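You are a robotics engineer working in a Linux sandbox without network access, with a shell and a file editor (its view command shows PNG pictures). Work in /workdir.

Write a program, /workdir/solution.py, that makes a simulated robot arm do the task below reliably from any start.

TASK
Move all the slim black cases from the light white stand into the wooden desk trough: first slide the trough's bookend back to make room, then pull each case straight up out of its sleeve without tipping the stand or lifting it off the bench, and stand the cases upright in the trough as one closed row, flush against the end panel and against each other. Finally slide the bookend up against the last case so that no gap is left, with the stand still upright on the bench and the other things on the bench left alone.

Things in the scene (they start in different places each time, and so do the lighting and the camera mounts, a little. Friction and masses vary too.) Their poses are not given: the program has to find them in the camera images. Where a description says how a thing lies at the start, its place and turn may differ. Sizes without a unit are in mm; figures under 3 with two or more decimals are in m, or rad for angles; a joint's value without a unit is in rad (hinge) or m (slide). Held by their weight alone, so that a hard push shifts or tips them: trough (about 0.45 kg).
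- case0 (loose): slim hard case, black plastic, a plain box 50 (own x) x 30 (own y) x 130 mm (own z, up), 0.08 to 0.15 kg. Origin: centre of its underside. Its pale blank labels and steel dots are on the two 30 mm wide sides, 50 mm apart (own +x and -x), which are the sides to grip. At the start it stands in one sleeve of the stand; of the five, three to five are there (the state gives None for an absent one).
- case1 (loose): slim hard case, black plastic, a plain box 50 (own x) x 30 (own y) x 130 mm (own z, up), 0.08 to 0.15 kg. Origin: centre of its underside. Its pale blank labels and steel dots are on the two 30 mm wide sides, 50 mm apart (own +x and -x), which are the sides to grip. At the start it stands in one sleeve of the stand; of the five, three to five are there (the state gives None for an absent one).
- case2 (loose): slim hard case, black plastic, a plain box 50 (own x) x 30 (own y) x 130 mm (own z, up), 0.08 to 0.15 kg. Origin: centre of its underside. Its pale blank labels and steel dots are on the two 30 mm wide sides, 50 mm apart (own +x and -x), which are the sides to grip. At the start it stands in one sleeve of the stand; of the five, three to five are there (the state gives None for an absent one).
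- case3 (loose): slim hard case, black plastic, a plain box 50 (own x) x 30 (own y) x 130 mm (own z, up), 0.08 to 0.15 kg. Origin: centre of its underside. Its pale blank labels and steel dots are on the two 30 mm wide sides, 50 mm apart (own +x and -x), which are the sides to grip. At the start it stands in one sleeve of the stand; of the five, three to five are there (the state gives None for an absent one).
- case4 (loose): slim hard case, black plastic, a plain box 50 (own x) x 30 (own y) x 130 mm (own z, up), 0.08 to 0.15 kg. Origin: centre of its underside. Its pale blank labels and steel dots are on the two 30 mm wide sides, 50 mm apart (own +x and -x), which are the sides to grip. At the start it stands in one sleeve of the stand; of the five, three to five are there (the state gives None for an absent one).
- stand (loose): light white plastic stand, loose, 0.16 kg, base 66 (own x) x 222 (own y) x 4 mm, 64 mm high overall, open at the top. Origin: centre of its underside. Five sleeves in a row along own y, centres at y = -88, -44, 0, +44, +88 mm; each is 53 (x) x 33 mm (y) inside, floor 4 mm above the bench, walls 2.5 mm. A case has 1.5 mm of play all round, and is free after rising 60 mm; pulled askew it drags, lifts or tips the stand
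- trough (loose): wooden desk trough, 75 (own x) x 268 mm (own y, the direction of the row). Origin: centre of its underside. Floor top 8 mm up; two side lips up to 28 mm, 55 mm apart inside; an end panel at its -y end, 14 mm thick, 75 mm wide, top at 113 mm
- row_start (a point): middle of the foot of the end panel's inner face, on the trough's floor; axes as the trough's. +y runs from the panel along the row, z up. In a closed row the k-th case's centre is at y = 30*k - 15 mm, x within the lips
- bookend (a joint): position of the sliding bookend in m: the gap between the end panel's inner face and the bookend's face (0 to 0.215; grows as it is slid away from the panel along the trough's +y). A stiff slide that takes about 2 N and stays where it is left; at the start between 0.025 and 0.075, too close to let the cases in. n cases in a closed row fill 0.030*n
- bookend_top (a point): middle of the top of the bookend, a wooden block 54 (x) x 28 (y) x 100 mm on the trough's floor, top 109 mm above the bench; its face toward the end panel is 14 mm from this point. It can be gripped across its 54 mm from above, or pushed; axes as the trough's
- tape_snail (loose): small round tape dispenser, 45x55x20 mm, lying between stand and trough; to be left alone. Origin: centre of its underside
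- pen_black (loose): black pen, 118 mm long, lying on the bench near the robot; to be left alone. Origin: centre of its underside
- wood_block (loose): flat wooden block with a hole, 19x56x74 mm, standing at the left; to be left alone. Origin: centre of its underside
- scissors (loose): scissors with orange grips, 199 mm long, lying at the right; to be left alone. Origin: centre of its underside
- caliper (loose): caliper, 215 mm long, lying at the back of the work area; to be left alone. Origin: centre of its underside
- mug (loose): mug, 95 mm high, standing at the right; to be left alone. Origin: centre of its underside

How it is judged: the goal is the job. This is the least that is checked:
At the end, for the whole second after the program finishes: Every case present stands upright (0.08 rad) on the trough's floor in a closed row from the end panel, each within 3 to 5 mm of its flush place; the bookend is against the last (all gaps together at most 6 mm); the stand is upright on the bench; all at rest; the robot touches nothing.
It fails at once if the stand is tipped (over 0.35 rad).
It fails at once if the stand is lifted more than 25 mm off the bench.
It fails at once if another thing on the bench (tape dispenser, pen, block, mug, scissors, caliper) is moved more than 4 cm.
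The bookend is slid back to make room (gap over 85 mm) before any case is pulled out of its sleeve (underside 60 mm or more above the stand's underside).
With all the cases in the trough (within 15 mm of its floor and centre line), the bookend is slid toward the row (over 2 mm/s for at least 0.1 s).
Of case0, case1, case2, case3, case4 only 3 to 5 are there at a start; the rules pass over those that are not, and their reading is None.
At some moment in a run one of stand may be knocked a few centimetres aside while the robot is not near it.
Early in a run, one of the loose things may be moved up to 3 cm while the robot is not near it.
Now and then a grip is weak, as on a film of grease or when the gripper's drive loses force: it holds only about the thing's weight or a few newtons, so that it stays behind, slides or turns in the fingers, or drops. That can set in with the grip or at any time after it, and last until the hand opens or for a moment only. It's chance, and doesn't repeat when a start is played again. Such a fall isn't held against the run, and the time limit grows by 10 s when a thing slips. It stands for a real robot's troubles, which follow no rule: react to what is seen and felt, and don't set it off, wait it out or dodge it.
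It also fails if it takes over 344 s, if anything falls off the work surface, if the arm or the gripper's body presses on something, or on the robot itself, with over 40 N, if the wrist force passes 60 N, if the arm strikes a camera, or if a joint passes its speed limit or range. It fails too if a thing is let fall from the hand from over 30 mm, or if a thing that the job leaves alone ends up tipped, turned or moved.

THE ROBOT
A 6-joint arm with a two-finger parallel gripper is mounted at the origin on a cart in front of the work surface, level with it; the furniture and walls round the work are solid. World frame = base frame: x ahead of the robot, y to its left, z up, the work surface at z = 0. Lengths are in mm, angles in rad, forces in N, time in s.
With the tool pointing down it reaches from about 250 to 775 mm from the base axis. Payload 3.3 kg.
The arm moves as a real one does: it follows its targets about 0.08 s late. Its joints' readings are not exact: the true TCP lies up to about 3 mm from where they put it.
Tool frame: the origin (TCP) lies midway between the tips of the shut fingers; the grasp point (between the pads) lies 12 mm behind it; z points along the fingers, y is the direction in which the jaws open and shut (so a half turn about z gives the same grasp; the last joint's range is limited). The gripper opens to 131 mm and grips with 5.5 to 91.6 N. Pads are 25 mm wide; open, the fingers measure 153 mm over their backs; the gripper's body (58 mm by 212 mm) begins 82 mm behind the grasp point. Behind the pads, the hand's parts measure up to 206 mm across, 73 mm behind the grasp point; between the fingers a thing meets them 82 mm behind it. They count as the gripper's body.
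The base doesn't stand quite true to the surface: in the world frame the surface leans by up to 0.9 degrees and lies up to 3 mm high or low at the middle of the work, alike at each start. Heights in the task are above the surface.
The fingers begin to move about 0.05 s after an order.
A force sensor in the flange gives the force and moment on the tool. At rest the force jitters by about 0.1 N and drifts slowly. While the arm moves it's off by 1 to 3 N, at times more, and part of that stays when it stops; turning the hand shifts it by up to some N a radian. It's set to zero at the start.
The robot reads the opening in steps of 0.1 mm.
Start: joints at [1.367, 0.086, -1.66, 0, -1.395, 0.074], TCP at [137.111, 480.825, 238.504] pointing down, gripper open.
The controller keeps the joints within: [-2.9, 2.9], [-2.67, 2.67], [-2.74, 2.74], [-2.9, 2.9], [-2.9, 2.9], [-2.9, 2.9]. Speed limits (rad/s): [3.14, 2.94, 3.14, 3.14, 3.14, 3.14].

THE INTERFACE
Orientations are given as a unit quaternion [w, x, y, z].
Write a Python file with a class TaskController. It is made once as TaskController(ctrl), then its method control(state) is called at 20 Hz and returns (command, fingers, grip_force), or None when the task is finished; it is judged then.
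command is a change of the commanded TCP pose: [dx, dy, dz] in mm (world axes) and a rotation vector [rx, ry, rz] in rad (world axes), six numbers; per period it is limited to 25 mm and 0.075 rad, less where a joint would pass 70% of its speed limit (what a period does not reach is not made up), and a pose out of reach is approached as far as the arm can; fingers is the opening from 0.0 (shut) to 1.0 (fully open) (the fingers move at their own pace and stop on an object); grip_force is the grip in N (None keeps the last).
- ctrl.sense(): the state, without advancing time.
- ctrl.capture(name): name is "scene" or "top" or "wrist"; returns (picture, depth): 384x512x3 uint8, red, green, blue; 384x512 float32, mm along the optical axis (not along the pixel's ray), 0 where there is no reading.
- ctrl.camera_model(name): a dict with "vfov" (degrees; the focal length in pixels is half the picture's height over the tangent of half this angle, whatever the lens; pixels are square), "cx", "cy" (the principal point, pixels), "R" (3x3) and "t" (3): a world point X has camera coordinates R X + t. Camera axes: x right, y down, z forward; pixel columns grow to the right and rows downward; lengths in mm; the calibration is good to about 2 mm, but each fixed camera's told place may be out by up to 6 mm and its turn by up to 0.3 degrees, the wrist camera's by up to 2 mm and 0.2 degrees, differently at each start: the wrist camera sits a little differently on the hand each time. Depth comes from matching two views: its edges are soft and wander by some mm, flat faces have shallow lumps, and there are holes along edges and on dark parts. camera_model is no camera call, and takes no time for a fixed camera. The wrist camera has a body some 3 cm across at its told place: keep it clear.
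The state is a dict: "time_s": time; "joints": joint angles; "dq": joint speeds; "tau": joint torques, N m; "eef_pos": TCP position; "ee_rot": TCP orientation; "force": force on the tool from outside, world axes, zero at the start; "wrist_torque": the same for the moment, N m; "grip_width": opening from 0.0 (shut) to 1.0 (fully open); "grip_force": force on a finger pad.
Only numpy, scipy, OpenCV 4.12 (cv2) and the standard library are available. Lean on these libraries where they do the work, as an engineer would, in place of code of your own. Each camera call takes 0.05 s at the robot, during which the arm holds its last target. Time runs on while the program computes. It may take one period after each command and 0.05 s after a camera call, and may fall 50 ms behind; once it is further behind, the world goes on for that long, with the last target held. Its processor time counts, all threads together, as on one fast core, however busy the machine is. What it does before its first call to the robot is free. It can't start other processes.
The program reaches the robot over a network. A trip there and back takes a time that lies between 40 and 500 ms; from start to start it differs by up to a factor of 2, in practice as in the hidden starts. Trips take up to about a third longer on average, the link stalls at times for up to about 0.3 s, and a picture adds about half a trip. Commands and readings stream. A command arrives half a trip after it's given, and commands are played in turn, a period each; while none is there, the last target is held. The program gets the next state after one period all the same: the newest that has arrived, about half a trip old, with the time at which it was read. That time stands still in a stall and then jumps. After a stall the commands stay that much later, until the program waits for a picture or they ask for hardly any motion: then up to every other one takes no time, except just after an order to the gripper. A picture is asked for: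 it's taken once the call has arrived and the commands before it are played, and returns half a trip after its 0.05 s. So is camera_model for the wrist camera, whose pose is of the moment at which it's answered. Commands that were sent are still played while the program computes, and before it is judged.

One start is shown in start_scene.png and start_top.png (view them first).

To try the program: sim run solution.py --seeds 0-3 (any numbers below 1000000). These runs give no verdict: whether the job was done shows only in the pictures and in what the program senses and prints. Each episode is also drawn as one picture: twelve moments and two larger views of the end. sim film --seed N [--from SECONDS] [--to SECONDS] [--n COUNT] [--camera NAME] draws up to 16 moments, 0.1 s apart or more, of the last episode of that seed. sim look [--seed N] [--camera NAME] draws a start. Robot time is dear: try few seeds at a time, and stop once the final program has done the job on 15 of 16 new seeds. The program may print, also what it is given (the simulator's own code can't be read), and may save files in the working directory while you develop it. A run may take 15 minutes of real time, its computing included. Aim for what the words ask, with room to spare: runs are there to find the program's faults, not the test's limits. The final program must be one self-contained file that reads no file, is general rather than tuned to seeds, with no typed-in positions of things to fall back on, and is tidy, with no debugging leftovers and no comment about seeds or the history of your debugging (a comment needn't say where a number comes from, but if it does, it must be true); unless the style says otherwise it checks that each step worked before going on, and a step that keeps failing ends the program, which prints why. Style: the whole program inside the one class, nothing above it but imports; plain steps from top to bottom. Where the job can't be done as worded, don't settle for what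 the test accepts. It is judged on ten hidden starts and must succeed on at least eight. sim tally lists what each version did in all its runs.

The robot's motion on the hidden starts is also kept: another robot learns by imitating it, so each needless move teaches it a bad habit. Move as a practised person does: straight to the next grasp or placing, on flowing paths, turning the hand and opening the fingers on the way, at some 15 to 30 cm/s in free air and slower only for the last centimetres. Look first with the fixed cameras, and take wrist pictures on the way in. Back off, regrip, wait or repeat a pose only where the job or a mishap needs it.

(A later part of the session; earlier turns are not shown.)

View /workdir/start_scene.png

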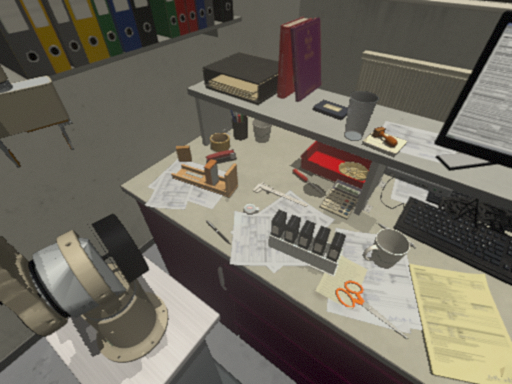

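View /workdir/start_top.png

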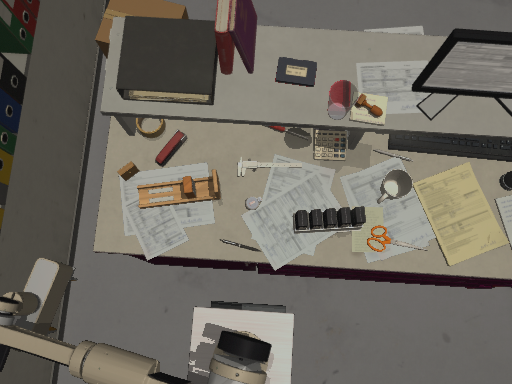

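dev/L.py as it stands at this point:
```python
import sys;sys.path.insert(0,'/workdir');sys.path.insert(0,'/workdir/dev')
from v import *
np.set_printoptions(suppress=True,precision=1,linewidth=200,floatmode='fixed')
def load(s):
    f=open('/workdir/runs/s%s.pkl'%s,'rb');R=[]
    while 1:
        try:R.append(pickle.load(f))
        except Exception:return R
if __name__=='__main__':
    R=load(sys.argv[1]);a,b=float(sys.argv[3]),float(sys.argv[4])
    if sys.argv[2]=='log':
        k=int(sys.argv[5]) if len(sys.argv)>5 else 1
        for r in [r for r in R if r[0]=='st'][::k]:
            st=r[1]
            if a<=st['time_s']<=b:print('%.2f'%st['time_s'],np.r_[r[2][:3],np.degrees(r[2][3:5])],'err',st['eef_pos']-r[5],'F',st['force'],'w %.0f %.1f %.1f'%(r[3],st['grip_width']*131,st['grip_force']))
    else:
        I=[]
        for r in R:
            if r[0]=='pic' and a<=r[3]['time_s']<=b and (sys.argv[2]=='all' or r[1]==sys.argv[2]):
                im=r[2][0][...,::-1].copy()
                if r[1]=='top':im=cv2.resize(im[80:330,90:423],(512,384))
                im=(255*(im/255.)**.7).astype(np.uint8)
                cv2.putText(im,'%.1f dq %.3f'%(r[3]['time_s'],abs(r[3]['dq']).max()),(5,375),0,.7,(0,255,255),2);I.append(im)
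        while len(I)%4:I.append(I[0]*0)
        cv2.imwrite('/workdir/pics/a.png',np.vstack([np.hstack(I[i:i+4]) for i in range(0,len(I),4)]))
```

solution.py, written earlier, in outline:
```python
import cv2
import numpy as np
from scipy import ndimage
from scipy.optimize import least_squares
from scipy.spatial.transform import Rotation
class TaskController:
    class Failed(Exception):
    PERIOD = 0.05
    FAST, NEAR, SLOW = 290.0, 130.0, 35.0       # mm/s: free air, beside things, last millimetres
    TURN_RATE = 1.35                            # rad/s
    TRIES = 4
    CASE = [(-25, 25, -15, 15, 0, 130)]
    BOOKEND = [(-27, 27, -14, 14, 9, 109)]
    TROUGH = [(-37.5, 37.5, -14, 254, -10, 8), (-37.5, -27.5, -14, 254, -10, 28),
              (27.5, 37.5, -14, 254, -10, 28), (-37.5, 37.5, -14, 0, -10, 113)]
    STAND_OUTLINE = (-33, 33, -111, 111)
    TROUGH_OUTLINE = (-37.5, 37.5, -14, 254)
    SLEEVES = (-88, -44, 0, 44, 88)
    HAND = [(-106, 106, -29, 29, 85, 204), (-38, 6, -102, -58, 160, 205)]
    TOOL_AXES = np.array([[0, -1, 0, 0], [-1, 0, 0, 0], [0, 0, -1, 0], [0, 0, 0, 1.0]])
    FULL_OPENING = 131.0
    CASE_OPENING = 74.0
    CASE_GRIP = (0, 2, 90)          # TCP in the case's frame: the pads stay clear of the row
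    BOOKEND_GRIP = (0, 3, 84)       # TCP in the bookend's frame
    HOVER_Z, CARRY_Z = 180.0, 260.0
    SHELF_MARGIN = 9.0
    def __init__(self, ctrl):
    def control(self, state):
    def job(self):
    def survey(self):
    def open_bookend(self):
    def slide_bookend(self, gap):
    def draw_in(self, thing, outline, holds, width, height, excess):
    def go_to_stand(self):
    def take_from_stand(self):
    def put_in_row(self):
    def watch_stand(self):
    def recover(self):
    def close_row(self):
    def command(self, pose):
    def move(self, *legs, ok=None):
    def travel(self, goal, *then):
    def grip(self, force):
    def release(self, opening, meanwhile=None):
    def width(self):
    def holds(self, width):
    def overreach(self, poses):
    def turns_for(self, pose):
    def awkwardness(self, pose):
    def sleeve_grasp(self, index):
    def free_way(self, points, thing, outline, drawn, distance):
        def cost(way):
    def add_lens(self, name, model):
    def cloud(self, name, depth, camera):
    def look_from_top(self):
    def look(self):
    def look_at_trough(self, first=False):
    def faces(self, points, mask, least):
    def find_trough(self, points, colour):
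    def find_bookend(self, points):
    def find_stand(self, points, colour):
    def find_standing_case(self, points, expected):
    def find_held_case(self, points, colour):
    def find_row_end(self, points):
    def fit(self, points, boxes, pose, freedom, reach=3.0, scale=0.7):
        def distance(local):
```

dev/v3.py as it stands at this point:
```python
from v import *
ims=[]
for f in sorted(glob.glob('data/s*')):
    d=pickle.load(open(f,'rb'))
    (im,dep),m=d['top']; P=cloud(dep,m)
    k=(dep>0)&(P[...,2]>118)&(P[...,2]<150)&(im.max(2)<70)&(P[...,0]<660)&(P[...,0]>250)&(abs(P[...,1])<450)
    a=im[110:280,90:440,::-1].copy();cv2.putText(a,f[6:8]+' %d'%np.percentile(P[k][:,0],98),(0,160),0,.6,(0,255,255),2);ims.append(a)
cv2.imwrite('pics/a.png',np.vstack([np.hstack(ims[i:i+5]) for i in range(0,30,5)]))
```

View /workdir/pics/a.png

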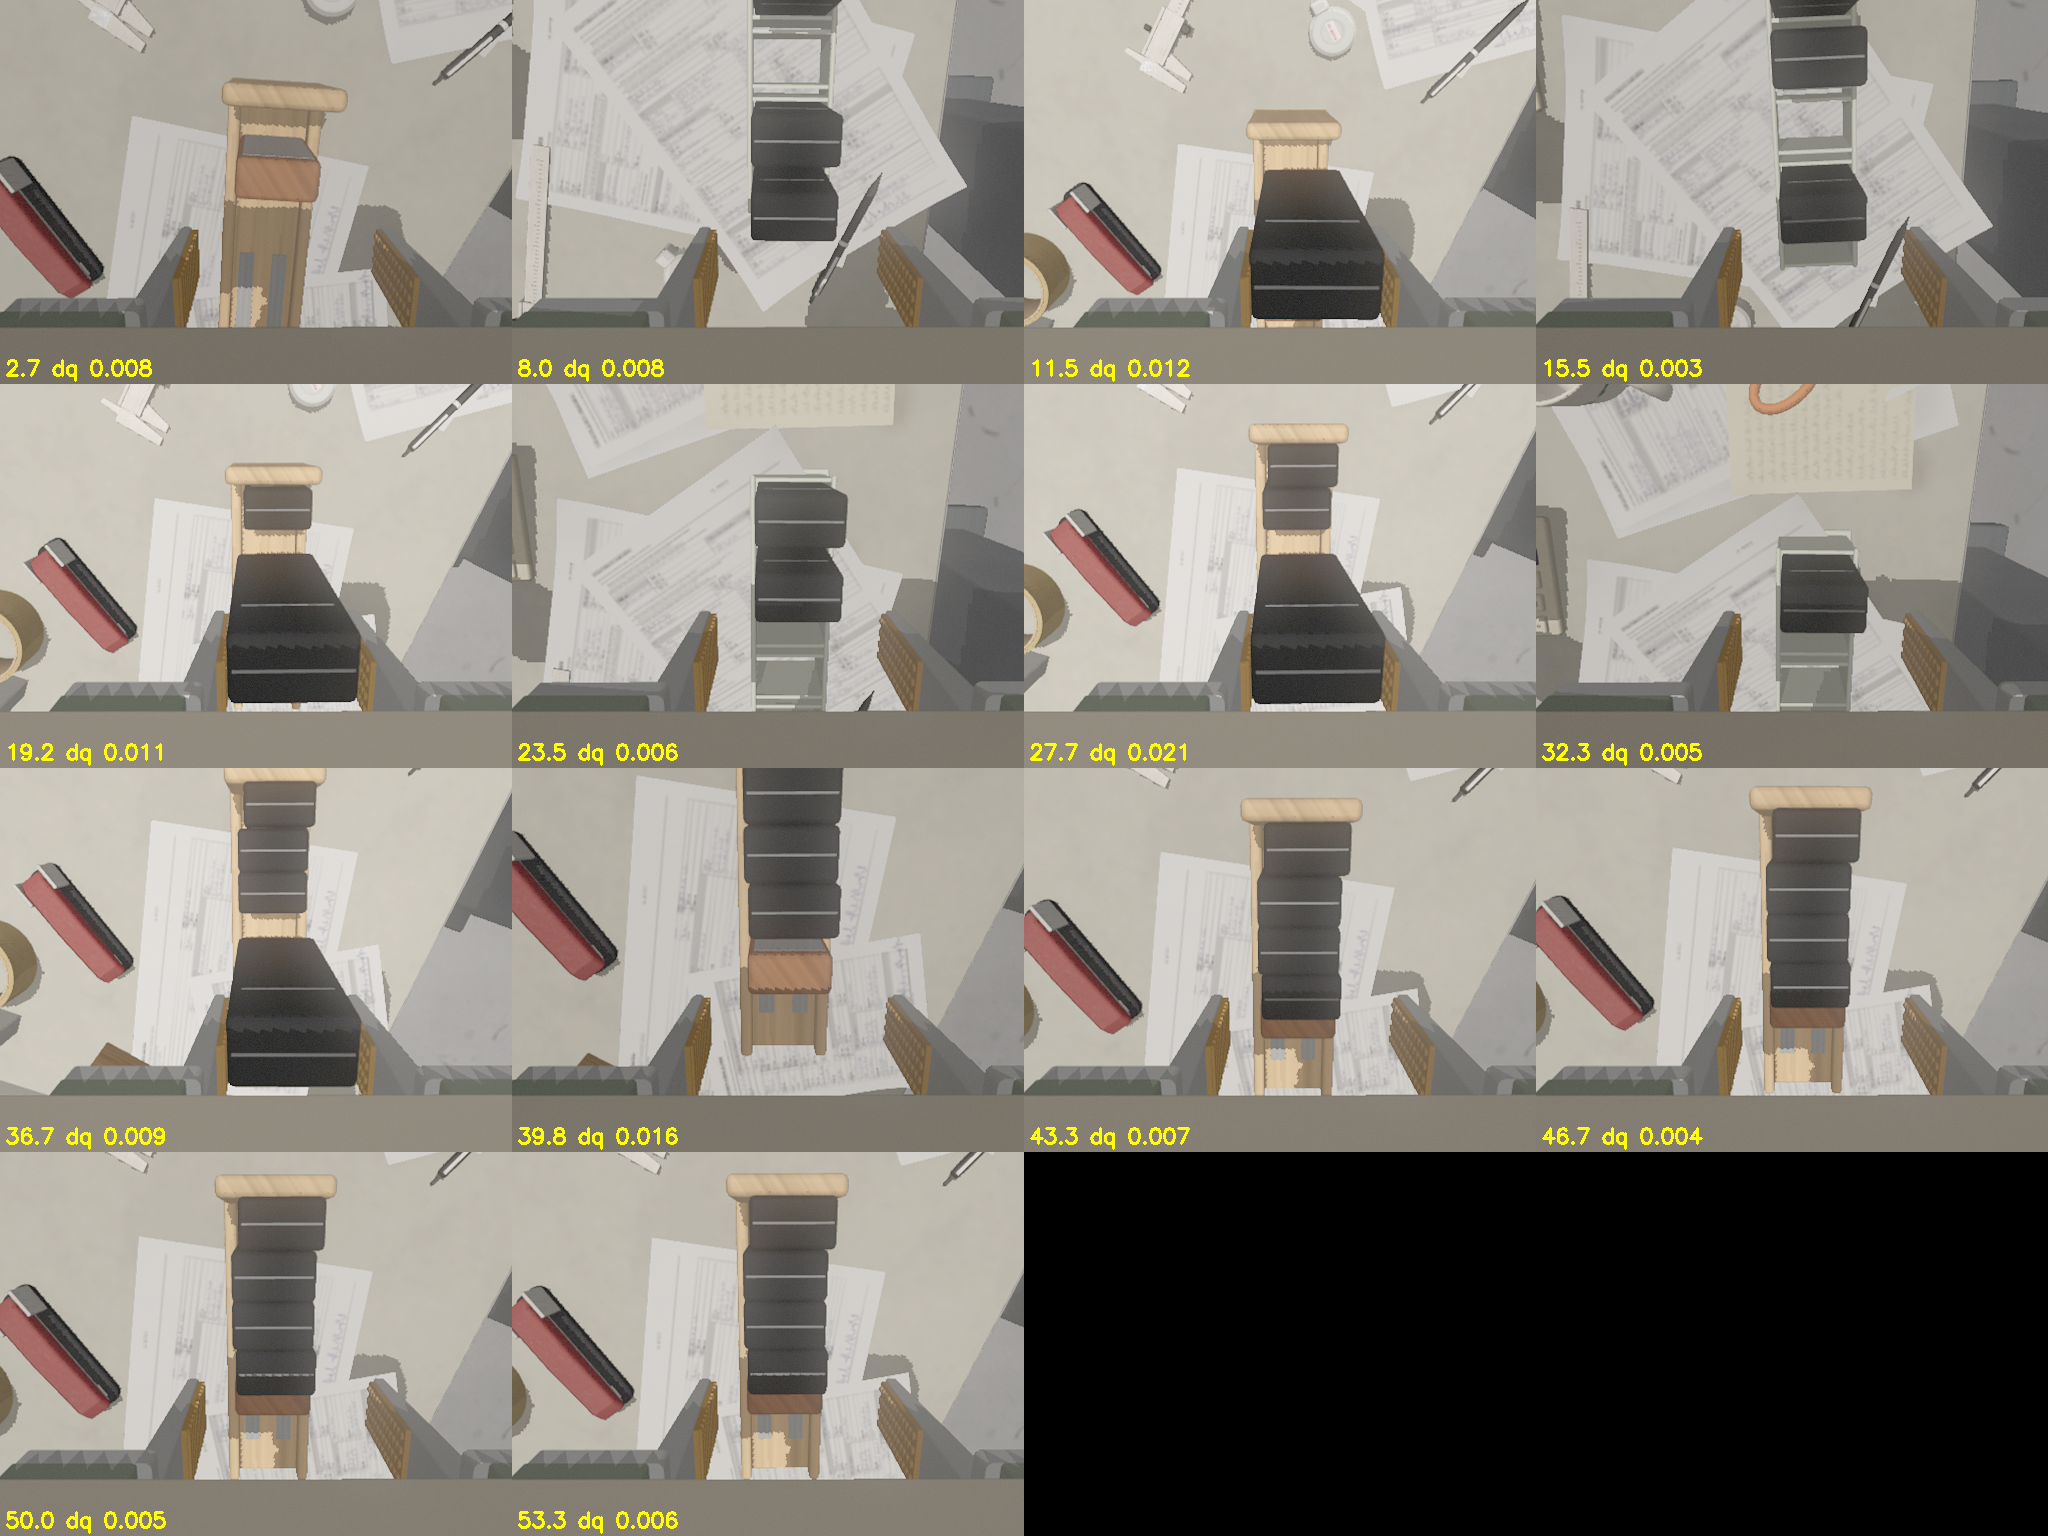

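```bash
cd /workdir; cat > dev/R.py <<'E'
from L import *
from solution import TaskController as T
def replay(seed,t):
    R=load(seed);c=T(None)
    for r in R:
        if r[0]=='model' and r[1] not in c.lenses:c.add_lens(r[1],r[2])
    r=min([r for r in R if r[0]=='pic' and r[1]=='wrist'],key=lambda r:abs(r[3]['time_s']-t))
    class C:
        capture=lambda s,n:r[2]
        sense=lambda s:r[3]
    c.ctrl=C();c.bench=r[4];c.camera=r[5].copy();c.state=r[3];c.target=c.measured_hand();c.pose=c.pose_of(np.linalg.inv(c.bench)@c.target);c.shelf=670
    g=c.look()
    try:
        while 1:next(g)
    except StopIteration as e:return c,e.value,r[2][0]
def ortho(c,im,pose,z,xs=(-50,50),ys=(-25,200),k=5):
    x,y=np.meshgrid(np.arange(*xs,1/k),np.arange(*ys,1/k));M=np.linalg.inv(c.seen_from@c.camera)@c.matrix(pose)
    X=np.dstack([x,y,0*x+z])@M[:3,:3].T+M[:3,3];L=c.lenses['wrist'];f=1/(L[0,1,0]-L[0,0,0])
    o=cv2.remap(im[...,::-1].copy(),((X[...,0]/X[...,2]-L[0,0,0])*f).astype('f4'),((X[...,1]/X[...,2]-L[0,0,1])*f).astype('f4'),cv2.INTER_CUBIC)
    return (255*(o/255.)**.6).astype('u1')
if __name__=='__main__':
    np.set_printoptions(precision=2)
    out=[]
    for t,tr in ((2.7,None),(19.2,[518.2,96.8,-.25,19.83]),(36.7,[516.79,95.33,-.52,19.83]),(53.3,[522.35,91.89,-.35,19.82])):
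        c,(P,col),im=replay(1,t)
        if tr is None: tr=c.fit(P,c.TROUGH,c.find_trough(P,col)[0],(5,5,5,.1,.02,.02),reach=7);tr=c.fit(P,c.TROUGH,tr,(5,5,5,.1,.02,.02))
        else: tr=np.r_[tr[:3],np.radians(tr[3]),0,0]
        for z in (112,137) if t>3 else (112,27):
            o=ortho(c,im,tr,z)
            for x in ((-37.5,37.5) if z!=137 else (-25,25)):cv2.line(o,(int((x+50)*5),0),(int((x+50)*5),2000),(0,0,255))
            for y in ((-14,0,120,148) if z!=137 else (15,45,75,105)):cv2.line(o,(0,int((y+25)*5)),(200,int((y+25)*5)),(0,0,255))
            out.append(o[:900])
    cv2.imwrite('pics/a.png',np.vstack([np.hstack(out[:4]),np.hstack(out[4:])]))
E
python3 dev/R.py
```

View /workdir/pics/a.png

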